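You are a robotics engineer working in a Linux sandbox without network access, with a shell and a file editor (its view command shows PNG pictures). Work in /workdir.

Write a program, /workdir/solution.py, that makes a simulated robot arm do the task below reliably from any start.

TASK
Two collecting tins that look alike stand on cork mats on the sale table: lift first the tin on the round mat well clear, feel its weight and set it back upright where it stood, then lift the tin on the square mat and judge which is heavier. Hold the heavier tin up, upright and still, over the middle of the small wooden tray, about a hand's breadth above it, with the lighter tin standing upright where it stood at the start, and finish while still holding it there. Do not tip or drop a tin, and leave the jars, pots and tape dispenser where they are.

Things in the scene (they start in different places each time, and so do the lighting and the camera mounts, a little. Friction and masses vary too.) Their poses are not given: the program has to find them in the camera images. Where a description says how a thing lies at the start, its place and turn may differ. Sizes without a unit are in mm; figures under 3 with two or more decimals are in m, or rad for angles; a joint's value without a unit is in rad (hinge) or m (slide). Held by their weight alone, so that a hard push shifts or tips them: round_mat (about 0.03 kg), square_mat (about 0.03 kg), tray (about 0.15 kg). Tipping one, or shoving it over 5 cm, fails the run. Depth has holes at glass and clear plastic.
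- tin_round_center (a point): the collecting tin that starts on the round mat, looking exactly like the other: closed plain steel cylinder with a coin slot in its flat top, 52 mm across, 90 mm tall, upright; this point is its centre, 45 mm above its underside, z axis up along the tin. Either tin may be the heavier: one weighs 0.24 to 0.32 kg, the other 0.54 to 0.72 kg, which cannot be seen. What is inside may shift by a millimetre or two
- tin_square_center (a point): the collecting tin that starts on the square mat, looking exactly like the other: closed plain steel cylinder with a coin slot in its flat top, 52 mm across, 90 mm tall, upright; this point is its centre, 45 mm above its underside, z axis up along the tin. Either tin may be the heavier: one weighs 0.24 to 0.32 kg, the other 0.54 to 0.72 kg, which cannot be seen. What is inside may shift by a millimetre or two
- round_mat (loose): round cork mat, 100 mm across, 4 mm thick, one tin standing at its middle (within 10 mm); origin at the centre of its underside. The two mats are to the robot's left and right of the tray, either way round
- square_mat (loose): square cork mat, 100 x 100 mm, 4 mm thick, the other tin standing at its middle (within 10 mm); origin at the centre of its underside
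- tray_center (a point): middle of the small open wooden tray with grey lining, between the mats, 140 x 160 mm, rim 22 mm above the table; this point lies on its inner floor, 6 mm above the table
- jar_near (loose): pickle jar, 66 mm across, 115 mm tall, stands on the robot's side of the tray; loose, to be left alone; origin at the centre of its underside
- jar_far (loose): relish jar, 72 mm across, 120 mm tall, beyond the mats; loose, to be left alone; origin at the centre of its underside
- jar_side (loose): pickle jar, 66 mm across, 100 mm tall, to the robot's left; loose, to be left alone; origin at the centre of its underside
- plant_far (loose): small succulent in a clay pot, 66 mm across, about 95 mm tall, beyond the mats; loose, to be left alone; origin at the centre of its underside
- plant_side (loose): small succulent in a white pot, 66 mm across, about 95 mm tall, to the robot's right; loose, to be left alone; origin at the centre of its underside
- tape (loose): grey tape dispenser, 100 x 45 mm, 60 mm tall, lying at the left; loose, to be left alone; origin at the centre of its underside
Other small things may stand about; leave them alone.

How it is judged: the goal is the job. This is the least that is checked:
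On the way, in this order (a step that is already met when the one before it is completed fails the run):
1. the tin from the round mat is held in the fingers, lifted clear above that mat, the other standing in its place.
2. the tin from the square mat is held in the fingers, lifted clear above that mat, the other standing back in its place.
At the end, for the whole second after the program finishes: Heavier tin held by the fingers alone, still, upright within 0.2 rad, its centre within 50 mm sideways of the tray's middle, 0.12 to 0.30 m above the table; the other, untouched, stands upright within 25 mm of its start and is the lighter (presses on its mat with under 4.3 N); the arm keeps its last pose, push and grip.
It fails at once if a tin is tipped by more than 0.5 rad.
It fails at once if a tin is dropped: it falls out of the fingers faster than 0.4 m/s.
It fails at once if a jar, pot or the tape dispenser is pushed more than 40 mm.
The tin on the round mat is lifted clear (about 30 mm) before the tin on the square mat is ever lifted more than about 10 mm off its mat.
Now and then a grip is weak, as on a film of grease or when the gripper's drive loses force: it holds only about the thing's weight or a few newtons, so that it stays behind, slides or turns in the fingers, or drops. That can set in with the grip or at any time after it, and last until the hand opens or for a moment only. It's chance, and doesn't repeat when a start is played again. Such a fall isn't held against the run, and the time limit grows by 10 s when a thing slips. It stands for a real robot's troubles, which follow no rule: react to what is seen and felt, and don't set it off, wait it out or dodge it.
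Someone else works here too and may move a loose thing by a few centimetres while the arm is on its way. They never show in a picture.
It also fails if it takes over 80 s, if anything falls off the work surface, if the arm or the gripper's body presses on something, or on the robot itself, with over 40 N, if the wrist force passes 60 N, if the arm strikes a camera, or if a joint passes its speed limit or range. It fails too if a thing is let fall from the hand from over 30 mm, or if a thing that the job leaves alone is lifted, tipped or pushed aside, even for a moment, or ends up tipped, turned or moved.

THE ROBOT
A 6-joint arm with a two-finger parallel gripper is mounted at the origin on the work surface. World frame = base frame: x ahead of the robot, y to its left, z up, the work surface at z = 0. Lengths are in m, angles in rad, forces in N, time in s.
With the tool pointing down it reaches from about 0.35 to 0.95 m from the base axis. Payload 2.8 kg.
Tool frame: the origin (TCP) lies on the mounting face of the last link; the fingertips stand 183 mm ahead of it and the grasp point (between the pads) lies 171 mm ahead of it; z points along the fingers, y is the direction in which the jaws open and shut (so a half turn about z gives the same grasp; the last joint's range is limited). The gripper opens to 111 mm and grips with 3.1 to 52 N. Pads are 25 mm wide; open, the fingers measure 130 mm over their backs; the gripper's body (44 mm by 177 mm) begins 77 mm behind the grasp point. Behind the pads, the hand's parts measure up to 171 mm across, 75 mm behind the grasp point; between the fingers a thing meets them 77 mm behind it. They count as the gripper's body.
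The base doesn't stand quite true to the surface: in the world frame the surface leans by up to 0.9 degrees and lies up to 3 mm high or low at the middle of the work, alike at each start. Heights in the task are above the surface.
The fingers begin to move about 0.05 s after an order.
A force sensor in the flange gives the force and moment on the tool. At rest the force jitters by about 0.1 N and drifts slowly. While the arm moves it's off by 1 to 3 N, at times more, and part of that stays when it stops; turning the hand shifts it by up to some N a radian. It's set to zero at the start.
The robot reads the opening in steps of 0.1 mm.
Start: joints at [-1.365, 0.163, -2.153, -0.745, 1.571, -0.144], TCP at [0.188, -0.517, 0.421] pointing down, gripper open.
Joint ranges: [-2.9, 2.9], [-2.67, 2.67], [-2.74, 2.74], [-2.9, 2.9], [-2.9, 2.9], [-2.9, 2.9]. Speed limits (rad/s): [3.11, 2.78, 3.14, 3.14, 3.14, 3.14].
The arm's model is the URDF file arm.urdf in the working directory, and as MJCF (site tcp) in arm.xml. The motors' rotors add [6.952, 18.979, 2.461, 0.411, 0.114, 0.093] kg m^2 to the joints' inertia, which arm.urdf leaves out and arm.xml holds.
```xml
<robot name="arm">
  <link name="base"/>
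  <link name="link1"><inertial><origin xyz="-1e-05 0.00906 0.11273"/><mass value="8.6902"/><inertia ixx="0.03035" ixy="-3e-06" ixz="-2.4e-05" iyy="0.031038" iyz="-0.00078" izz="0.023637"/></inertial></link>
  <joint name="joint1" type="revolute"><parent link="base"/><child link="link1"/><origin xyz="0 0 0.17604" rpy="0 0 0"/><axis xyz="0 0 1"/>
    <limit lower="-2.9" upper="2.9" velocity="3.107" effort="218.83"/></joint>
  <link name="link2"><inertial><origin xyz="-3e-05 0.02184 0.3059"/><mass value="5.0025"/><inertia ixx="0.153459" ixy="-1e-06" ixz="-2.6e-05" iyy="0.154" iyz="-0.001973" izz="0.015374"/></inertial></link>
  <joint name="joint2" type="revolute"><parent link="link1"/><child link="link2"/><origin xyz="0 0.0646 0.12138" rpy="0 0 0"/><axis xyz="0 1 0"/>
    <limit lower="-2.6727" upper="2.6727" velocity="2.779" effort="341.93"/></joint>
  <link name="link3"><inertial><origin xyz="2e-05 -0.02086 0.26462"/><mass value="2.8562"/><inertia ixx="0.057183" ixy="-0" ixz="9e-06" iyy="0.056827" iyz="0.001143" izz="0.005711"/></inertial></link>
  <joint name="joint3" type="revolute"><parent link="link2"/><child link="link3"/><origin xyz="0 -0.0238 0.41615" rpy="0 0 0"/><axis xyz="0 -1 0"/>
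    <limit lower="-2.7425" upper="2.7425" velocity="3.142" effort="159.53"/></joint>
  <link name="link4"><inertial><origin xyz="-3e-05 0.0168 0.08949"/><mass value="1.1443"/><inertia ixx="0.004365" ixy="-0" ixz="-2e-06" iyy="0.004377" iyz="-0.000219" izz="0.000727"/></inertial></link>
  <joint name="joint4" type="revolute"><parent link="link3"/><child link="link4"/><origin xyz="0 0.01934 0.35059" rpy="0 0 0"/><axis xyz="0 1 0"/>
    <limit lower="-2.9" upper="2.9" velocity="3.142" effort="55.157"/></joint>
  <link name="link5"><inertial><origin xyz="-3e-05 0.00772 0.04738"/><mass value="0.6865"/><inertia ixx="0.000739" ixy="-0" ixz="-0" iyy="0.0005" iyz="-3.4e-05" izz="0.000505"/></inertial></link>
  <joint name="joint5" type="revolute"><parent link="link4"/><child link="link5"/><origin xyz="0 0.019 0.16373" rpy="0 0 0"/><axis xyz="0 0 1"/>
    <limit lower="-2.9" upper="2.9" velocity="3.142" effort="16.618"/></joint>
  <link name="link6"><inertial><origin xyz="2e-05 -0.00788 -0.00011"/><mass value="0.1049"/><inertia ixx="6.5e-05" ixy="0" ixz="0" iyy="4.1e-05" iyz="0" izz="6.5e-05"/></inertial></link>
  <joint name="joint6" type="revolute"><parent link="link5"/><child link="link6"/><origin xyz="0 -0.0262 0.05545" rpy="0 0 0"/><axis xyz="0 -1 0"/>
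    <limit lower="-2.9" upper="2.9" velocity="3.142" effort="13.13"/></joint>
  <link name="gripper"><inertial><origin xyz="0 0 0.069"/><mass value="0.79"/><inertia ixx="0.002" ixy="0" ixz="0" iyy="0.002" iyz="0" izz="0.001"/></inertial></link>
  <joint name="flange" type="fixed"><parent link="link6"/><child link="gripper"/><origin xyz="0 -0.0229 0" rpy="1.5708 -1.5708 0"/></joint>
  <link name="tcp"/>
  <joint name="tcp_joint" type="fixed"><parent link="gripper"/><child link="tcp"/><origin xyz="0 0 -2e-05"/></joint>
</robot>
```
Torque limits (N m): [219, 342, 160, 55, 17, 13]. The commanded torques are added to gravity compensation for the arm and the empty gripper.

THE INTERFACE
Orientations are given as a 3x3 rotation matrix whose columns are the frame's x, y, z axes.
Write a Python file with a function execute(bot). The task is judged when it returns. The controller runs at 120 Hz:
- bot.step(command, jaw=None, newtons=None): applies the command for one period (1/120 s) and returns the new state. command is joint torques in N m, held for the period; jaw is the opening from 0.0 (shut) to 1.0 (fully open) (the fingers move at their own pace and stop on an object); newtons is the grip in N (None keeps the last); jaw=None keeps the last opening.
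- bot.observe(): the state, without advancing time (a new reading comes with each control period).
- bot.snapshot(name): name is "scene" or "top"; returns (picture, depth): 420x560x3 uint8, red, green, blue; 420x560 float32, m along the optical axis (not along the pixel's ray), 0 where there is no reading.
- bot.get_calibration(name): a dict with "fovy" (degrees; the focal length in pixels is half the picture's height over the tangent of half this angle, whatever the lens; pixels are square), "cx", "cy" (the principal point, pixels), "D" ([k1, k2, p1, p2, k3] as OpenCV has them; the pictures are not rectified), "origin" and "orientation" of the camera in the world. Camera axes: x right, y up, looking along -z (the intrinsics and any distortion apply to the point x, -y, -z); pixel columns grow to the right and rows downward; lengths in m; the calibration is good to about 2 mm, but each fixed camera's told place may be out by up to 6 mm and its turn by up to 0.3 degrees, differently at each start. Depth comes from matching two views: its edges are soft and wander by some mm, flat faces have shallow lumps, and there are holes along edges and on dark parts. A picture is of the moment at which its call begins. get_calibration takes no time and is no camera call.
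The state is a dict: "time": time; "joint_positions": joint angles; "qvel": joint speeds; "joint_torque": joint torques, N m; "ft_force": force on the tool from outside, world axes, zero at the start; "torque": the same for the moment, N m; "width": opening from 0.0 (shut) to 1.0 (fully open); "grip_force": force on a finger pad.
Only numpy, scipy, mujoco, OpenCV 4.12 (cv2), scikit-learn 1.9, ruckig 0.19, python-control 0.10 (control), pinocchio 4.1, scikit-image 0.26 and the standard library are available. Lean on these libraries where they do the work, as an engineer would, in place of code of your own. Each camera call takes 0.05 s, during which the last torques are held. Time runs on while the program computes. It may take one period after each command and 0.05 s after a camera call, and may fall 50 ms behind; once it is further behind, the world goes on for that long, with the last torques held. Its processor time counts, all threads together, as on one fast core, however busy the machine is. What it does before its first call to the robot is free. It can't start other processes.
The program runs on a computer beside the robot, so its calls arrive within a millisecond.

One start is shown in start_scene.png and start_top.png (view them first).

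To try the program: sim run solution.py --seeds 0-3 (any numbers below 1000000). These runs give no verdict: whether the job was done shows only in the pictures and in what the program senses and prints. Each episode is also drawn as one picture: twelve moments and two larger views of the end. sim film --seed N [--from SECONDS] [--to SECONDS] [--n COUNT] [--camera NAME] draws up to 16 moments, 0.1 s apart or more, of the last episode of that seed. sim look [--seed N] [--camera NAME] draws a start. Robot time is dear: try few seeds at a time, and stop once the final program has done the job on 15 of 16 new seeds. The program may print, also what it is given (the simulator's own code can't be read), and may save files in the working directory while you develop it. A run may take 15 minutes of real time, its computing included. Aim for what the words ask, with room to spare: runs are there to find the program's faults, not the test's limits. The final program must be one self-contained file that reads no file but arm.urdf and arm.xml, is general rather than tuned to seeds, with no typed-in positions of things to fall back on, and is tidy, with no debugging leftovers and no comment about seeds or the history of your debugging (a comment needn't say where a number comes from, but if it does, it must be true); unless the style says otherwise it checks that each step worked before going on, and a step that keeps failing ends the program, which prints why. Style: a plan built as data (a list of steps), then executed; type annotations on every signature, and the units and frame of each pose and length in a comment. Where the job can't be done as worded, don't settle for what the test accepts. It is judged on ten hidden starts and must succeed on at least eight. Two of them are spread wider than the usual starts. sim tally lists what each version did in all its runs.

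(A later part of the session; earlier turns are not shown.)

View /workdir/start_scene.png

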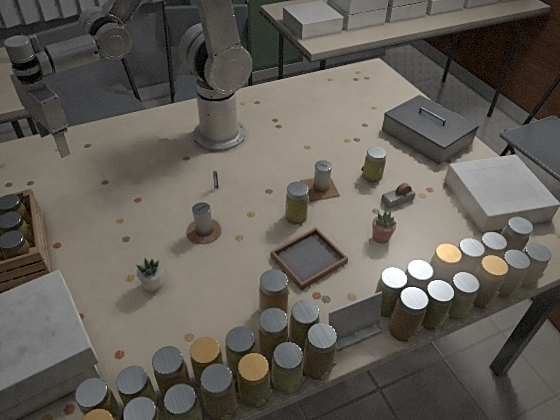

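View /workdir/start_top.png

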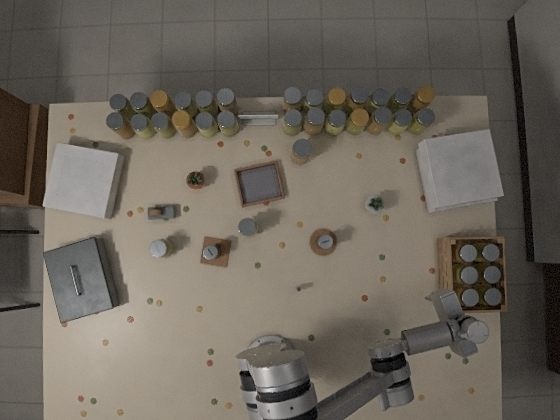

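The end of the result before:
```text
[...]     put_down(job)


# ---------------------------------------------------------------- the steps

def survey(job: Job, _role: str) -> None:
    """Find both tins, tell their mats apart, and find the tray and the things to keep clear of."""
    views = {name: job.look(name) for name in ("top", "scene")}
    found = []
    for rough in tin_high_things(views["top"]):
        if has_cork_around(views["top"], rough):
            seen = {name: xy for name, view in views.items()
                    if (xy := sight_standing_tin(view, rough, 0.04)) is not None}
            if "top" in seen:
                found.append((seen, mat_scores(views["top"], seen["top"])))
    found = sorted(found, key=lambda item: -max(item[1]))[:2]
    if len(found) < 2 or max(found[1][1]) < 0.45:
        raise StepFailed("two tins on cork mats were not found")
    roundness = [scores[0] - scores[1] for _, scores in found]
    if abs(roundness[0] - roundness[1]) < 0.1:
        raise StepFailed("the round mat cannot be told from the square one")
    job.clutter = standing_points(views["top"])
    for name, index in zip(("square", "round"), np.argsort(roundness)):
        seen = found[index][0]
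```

```bash
cd /workdir; sim run solution.py --seeds 208-215 | grep -v picture; python - <<'E'
import cv2,glob,os,numpy as np
T=[]
for s in range(200,216):
    f=max(glob.glob(f'pics/film_*_{s}.png'),key=os.path.getmtime);im=cv2.imread(f)[675:]
    t=cv2.resize(np.hstack([im[90:330,130:450],im[90:330,720:1080]]),None,fx=.9,fy=.9,interpolation=cv2.INTER_AREA);cv2.putText(t,str(s),(3,18),0,.6,(0,255,255),2);T.append(t)
for k in(0,1):cv2.imwrite(f'm{k}.png',cv2.resize(np.vstack([np.hstack(T[i:i+2]) for i in range(8*k,8*k+8,2)]),None,fx=1.5,fy=1.5,interpolation=cv2.INTER_CUBIC))
E
sim film --seed 203 --from 30.5 --to 34 --n 12; sim tally
```

View /workdir/m0.png

View /workdir/m1.png

```text
seed 208: ran (28.57 s, 0.08 s of it while the program computed)
  peaks (forces smoothed over 0.04 s; joint_speed as a share of its limit): {'wrist_N': 11.73, 'joint_speed': 0.32}
  printed:
    round mat's tin at [0.614 0.302], square mat's at [ 0.468 -0.198], tray at [0.492 0.102]
    the round mat's tin weighs 3.2 N
    the square mat's tin weighs 7.4 N
    the square mat's tin is the heavier
    done at 27.3 s: holding the square mat's tin over the tray
seed 209: ran (27.82 s, 0.07 s of it while the program computed)
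  peaks (forces smoothed over 0.04 s; joint_speed as a share of its limit): {'wrist_N': 8.19, 'joint_speed': 0.32}
  printed:
    round mat's tin at [ 0.45  -0.148], square mat's at [0.465 0.346], tray at [ 0.669 -0.069]
    the round mat's tin weighs 3.1 N
    the square mat's tin weighs 7.3 N
    the square mat's tin is the heavier
    done at 26.5 s: holding the square mat's tin over the tray
seed 210: ran (27.81 s, 0.07 s of it while the program computed)
  peaks (forces smoothed over 0.04 s; joint_speed as a share of its limit): {'wrist_N': 8.21, 'joint_speed': 0.26}; upsets: ['tray was moved 23 mm at 23.8 s']
  printed:
    round mat's tin at [ 0.538 -0.166], square mat's at [0.333 0.328], tray at [0.689 0.035]
    the round mat's tin weighs 3.6 N
    the square mat's tin weighs 7.2 N
    the square mat's tin is the heavier
    done at 26.5 s: holding the square mat's tin over the tray
seed 211: ran (28.22 s, 0.07 s of it while the program computed)
  peaks (forces smoothed over 0.04 s; joint_speed as a share of its limit): {'wrist_N': 7.7, 'joint_speed': 0.27}; upsets: ['tray was moved 22 mm at 1.8 s']
  printed:
    round mat's tin at [0.474 0.209], square mat's at [ 0.466 -0.253], tray at [0.521 0.017]
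    the round mat's tin weighs 3.2 N
    the square mat's tin weighs 7.0 N
    the square mat's tin is the heavier
    done at 26.9 s: holding the square mat's tin over the tray
seed 212: ran (37.5 s, 0.08 s of it while the program computed)
  peaks (forces smoothed over 0.04 s; joint_speed as a share of its limit): {'wrist_N': 8.46, 'joint_speed': 0.41}
  printed:
    round mat's tin at [ 0.429 -0.185], square mat's at [0.443 0.14 ], tray at [ 0.576 -0.077]
    the round mat's tin weighs 6.9 N
    the square mat's tin weighs 3.6 N
    the round mat's tin is the heavier
    the round mat's tin weighs 6.9 N
    done at 36.2 s: holding the round mat's tin over the tray
seed 213: ran (38.14 s, 0.06 s of it while the program computed)
  peaks (forces smoothed over 0.04 s; joint_speed as a share of its limit): {'wrist_N': 8.66, 'joint_speed': 0.31}
  printed:
    round mat's tin at [ 0.539 -0.129], square mat's at [0.612 0.247], tray at [0.453 0.115]
    the round mat's tin weighs 7.1 N
    the square mat's tin weighs 2.9 N
    the round mat's tin is the heavier
    the round mat's tin weighs 6.8 N
    done at 36.8 s: holding the round mat's tin over the tray
seed 214: ran (55.92 s, 0.07 s of it while the program computed)
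  peaks (forces smoothed over 0.04 s; joint_speed as a share of its limit): {'wrist_N': 8.86, 'joint_speed': 0.25}; upsets: ['tray was moved 24 mm at 2.0 s']
  printed:
    round mat's tin at [0.544 0.201], square mat's at [ 0.583 -0.155], tray at [0.711 0.081]
    8.3 s, step 'weigh round' failed: the grip gave way
    the round mat's tin weighs 7.1 N
    the square mat's tin weighs 4.0 N
    the round mat's tin is the heavier
    40.0 s, step 'lift heavier' failed: the grip gave way
    the round mat's tin weighs 7.3 N
    done at 54.6 s: holding the round mat's tin over the tray
seed 215: ran (39.98 s, 0.08 s of it while the program computed)
  peaks (forces smoothed over 0.04 s; joint_speed as a share of its limit): {'wrist_N': 8.62, 'joint_speed': 0.32}; upsets: ['tray was moved 25 mm at 1.9 s']
  printed:
    round mat's tin at [0.605 0.206], square mat's at [ 0.394 -0.319], tray at [0.688 0.023]
    the round mat's tin weighs 7.1 N
    the square mat's tin weighs 3.6 N
    the round mat's tin is the heavier
    the round mat's tin weighs 7.2 N
    done at 38.7 s: holding the round mat's tin over the tray
8 run
picture: /workdir/pics/part_1_203.png
versions 1-2: 12 runs
version 3, dev.py: 6 runs, on seeds 4-9; peak wrist force 13 N, highest fall 2 mm, largest shift of a thing to be left alone 497 mm
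version 4, fb.py: 1 runs, on seeds 6; peak wrist force 8 N, highest fall 0 mm, largest shift of a thing to be left alone 395 mm
version 5, fa.py: 1 runs, on seeds 5; peak wrist force 8 N, highest fall 0 mm, largest shift of a thing to be left alone 430 mm
version 6, fc.py: 1 runs, on seeds 9; peak wrist force 7 N, highest fall 0 mm, largest shift of a thing to be left alone 360 mm
version 7, ft.py: 1 runs, on seeds 2; peak wrist force 11 N, highest fall 0 mm, largest shift of a thing to be left alone 333 mm
version 8, fb.py: 2 runs, on seeds 10-11; peak wrist force 8 N, highest fall 81 mm, largest shift of a thing to be left alone 173 mm
version 9, fc.py: 2 runs, on seeds 12-13; peak wrist force 12 N, highest fall 2 mm, largest shift of a thing to be left alone 392 mm
version 10, fb.py: 1 runs, on seeds 10; peak wrist force 10 N, highest fall 8 mm, largest shift of a thing to be left alone 454 mm
version 11, fc.py: 1 runs, on seeds 11; peak wrist force 8 N, highest fall 39 mm, largest shift of a thing to be left alone 424 mm
version 12, fd.py: 1 runs, on seeds 5; peak wrist force 8 N, highest fall 2 mm, largest shift of a thing to be left alone 429 mm
version 13, solution.py: 8 runs, on seeds 100-107; peak wrist force 12 N, highest fall 1 mm, largest shift of a thing to be left alone 384 mm
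version 14, solution.py as it stands: 17 runs, on seeds 100,200-215; peak wrist force 16 N, highest fall 1 mm, largest shift of a thing to be left alone 489 mm
```

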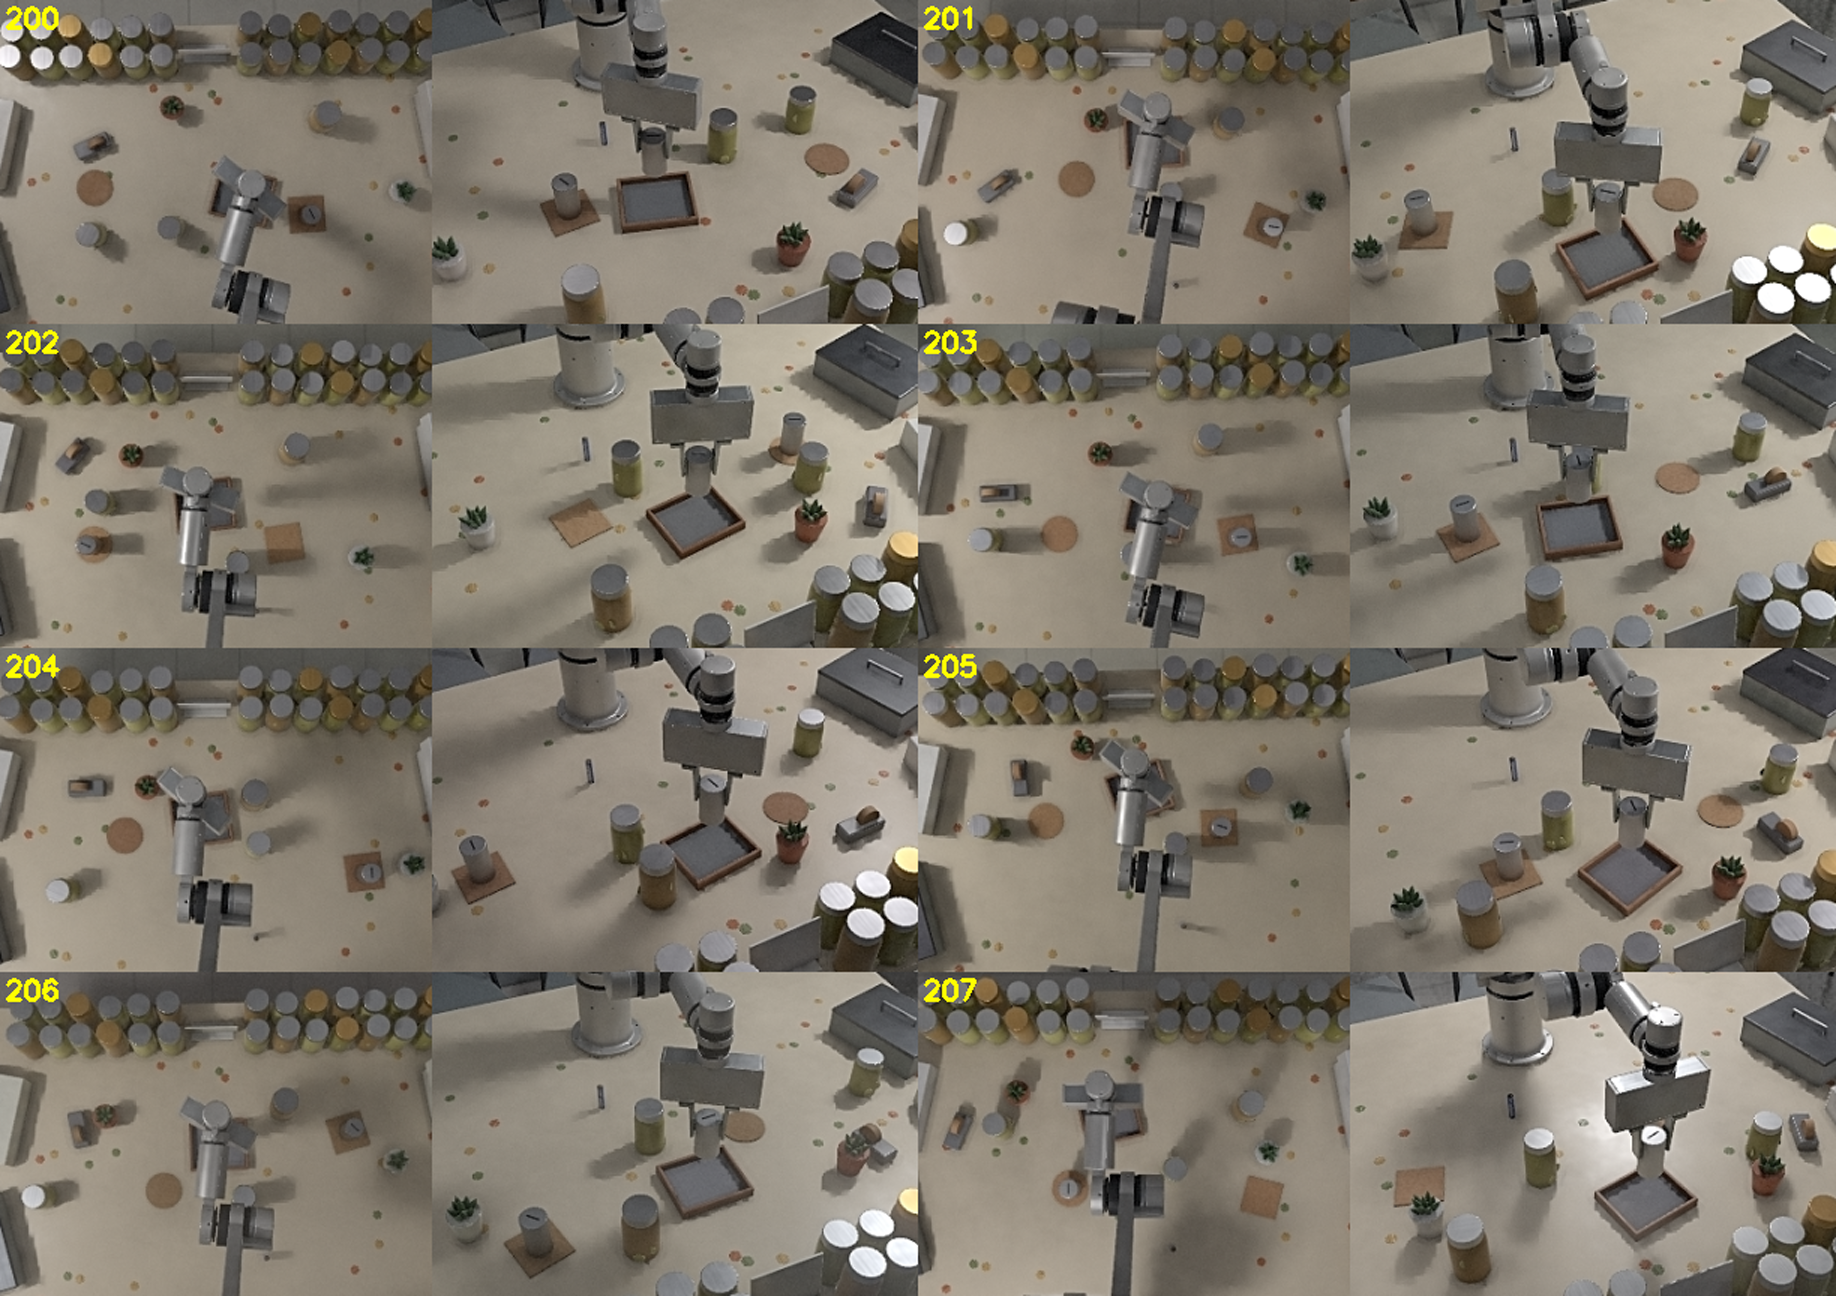

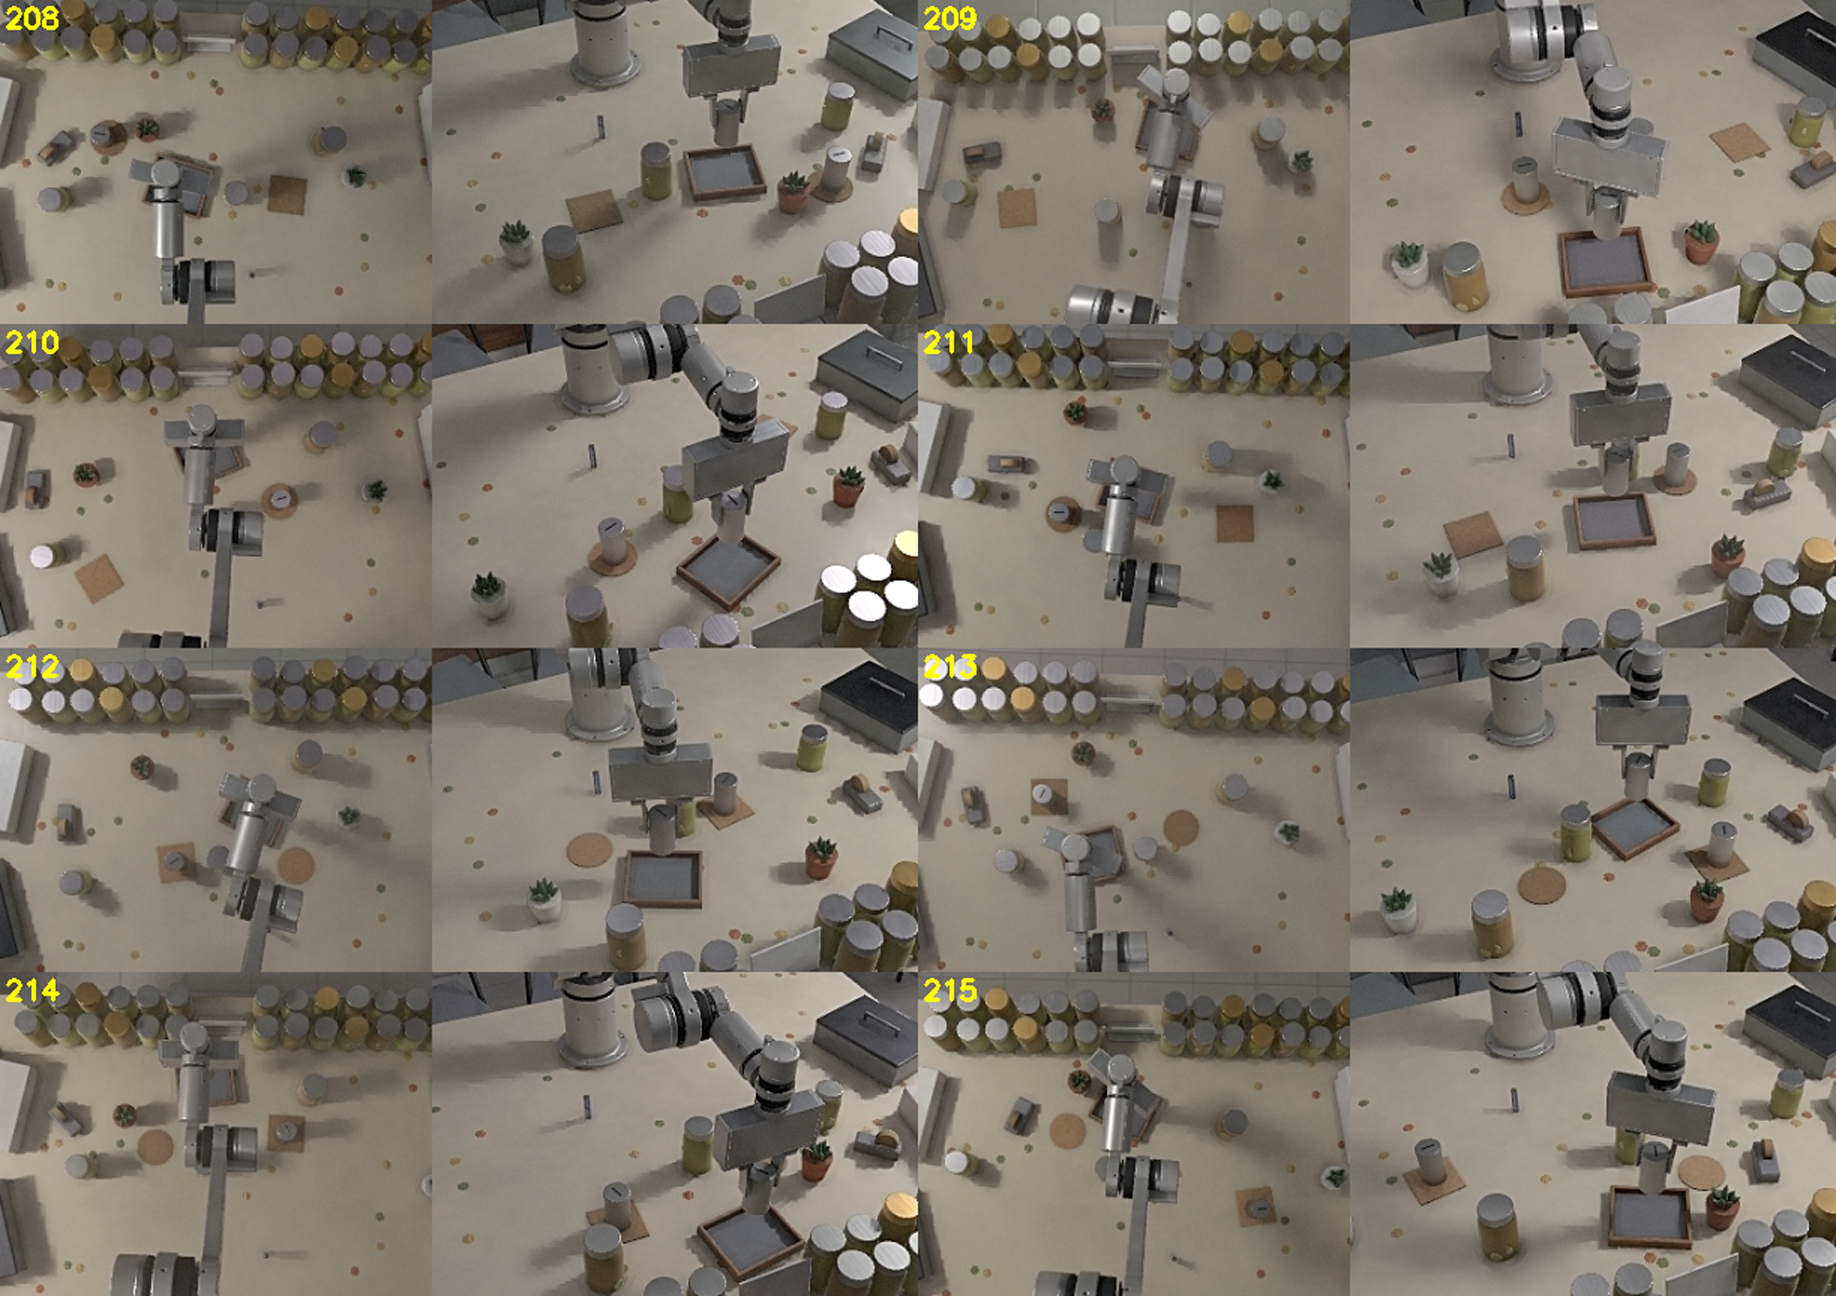

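```bash
cd /workdir; python - <<'E'
import cv2,glob,os,numpy as np
for n,a,b,t in (('v4 s6',(.476,-.257),(.664,.067),395),('v6 s9',(.429,.305),(.616,.019),360),('v7 s2',(.508,-.237),(.511,.077),333),('v12 s5',(.481,-.36),(.681,.002),429),('v14 s209',(.465,.346),(.669,-.069),489)):
    d=np.linalg.norm(np.subtract(a,b));print(n,'tin travel',round(1e3*np.hypot(d,.108)),'-',round(1e3*np.hypot(d,.151)),'tally',t)
T=[]
for s in range(200,216):
    im=cv2.imread(max(glob.glob(f'pics/film_*_{s}.png'),key=os.path.getmtime))
    a=cv2.cvtColor(im[:225,:300],cv2.COLOR_BGR2GRAY);b=cv2.cvtColor(im[450:675,900:1200],cv2.COLOR_BGR2GRAY)
    T.append(cv2.resize(np.dstack([b,b,a])[40:190,40:270],None,fx=2,fy=2,interpolation=cv2.INTER_CUBIC))
cv2.imwrite('a.png',np.vstack([np.hstack(T[i:i+4]) for i in range(0,16,4)]))
E
grep -n -i "dbg\|seed" solution.py; mkdir -p dev; mv data old fa.py fb.py fc.py fd.py ft.py dev.py t?.py v?.py fr.py plot.py grab.py wrap.py lean.py head.py vision.py arm_part.py job.py *.sh o2 b.png m?.png top.png scene.png dev/; ls
```

View /workdir/a.png

```text
v4 s6 tin travel 390 - 404 tally 395
v6 s9 tin travel 358 - 374 tally 360
v7 s2 tin travel 332 - 348 tally 333
v12 s5 tin travel 427 - 440 tally 429
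v14 s209 tin travel 475 - 486 tally 489
462:        seed = self.joints.copy()
464:        seed[0] += swing
465:        seed[5] += swing - (pose[3] - self.pose[3])
466:        joints, step = self.model.inverse(pose, seed, 15)
a.png
arm.urdf
arm.xml
dev
pics
solution.py
start_scene.png
start_top.png
```

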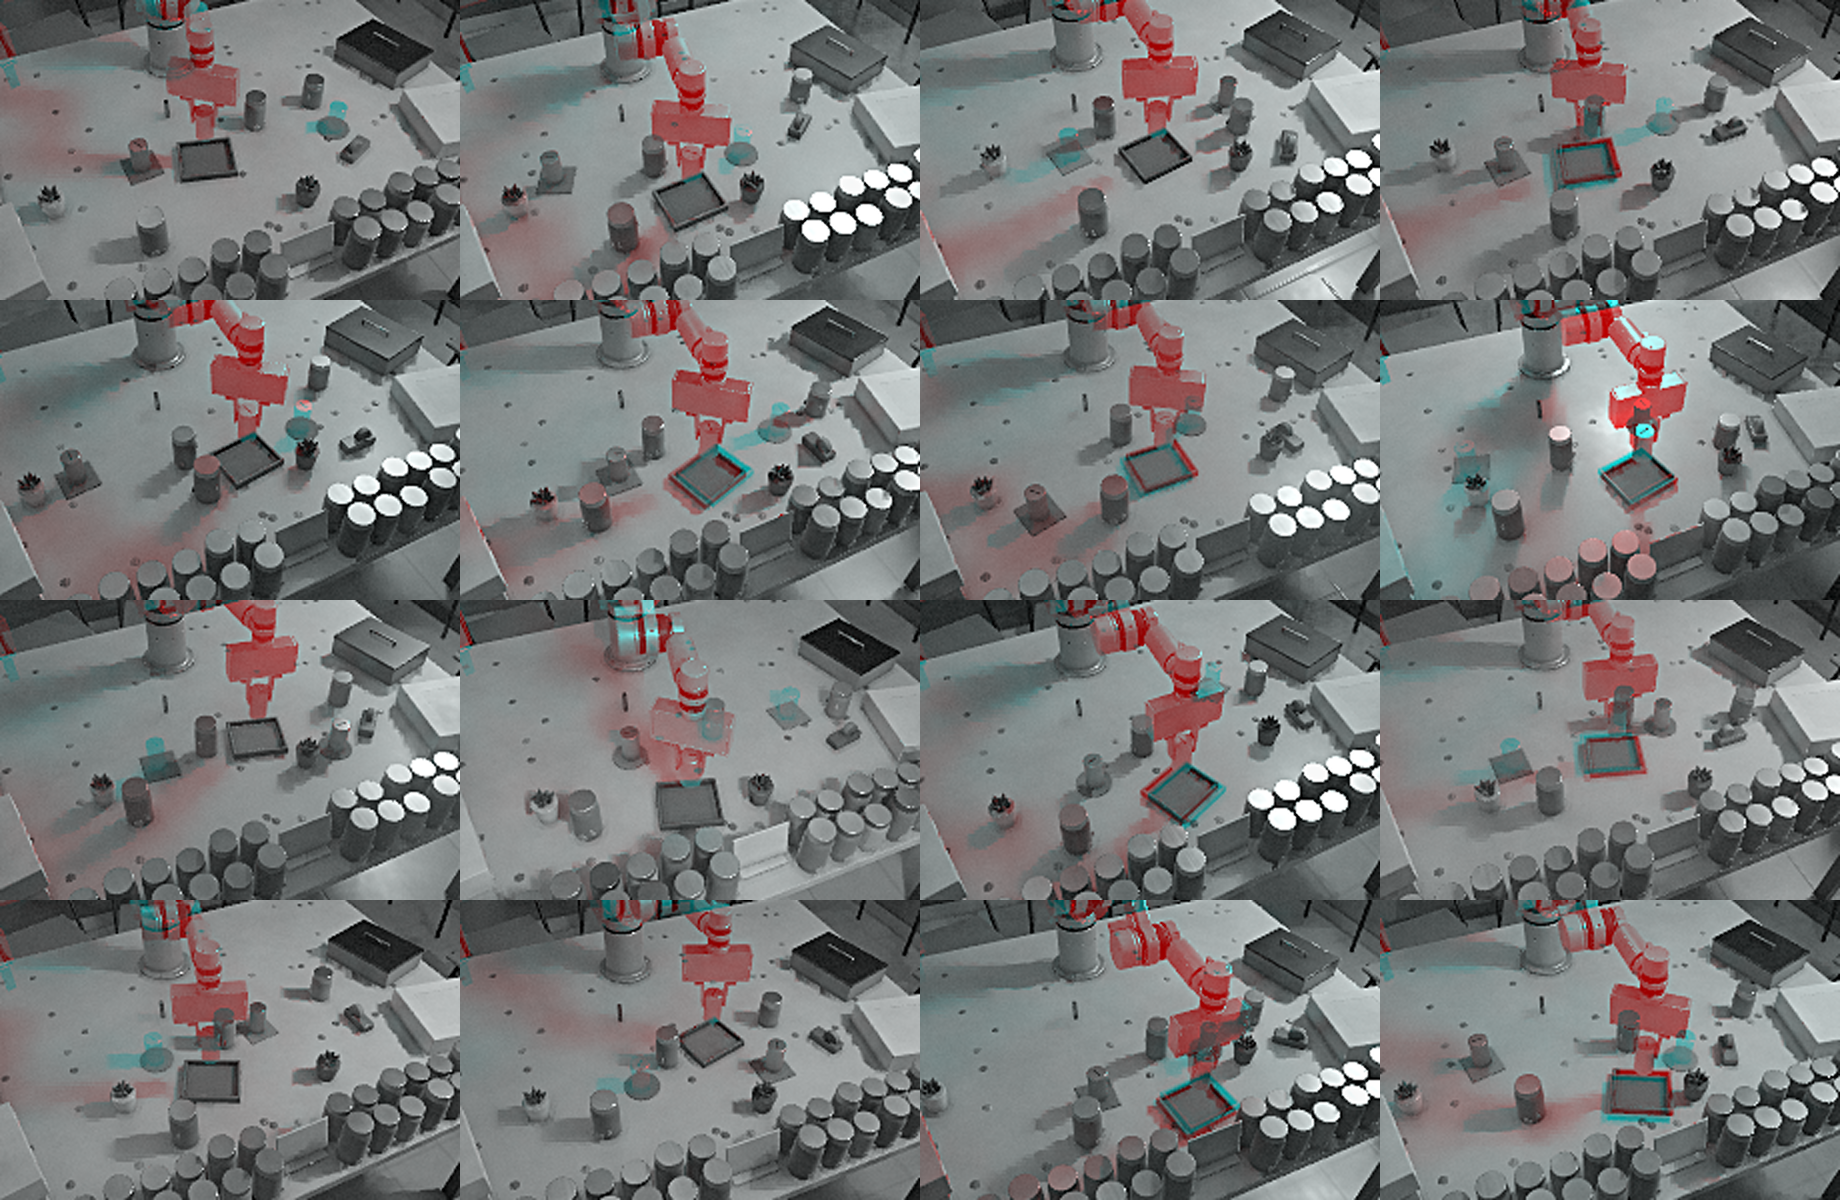

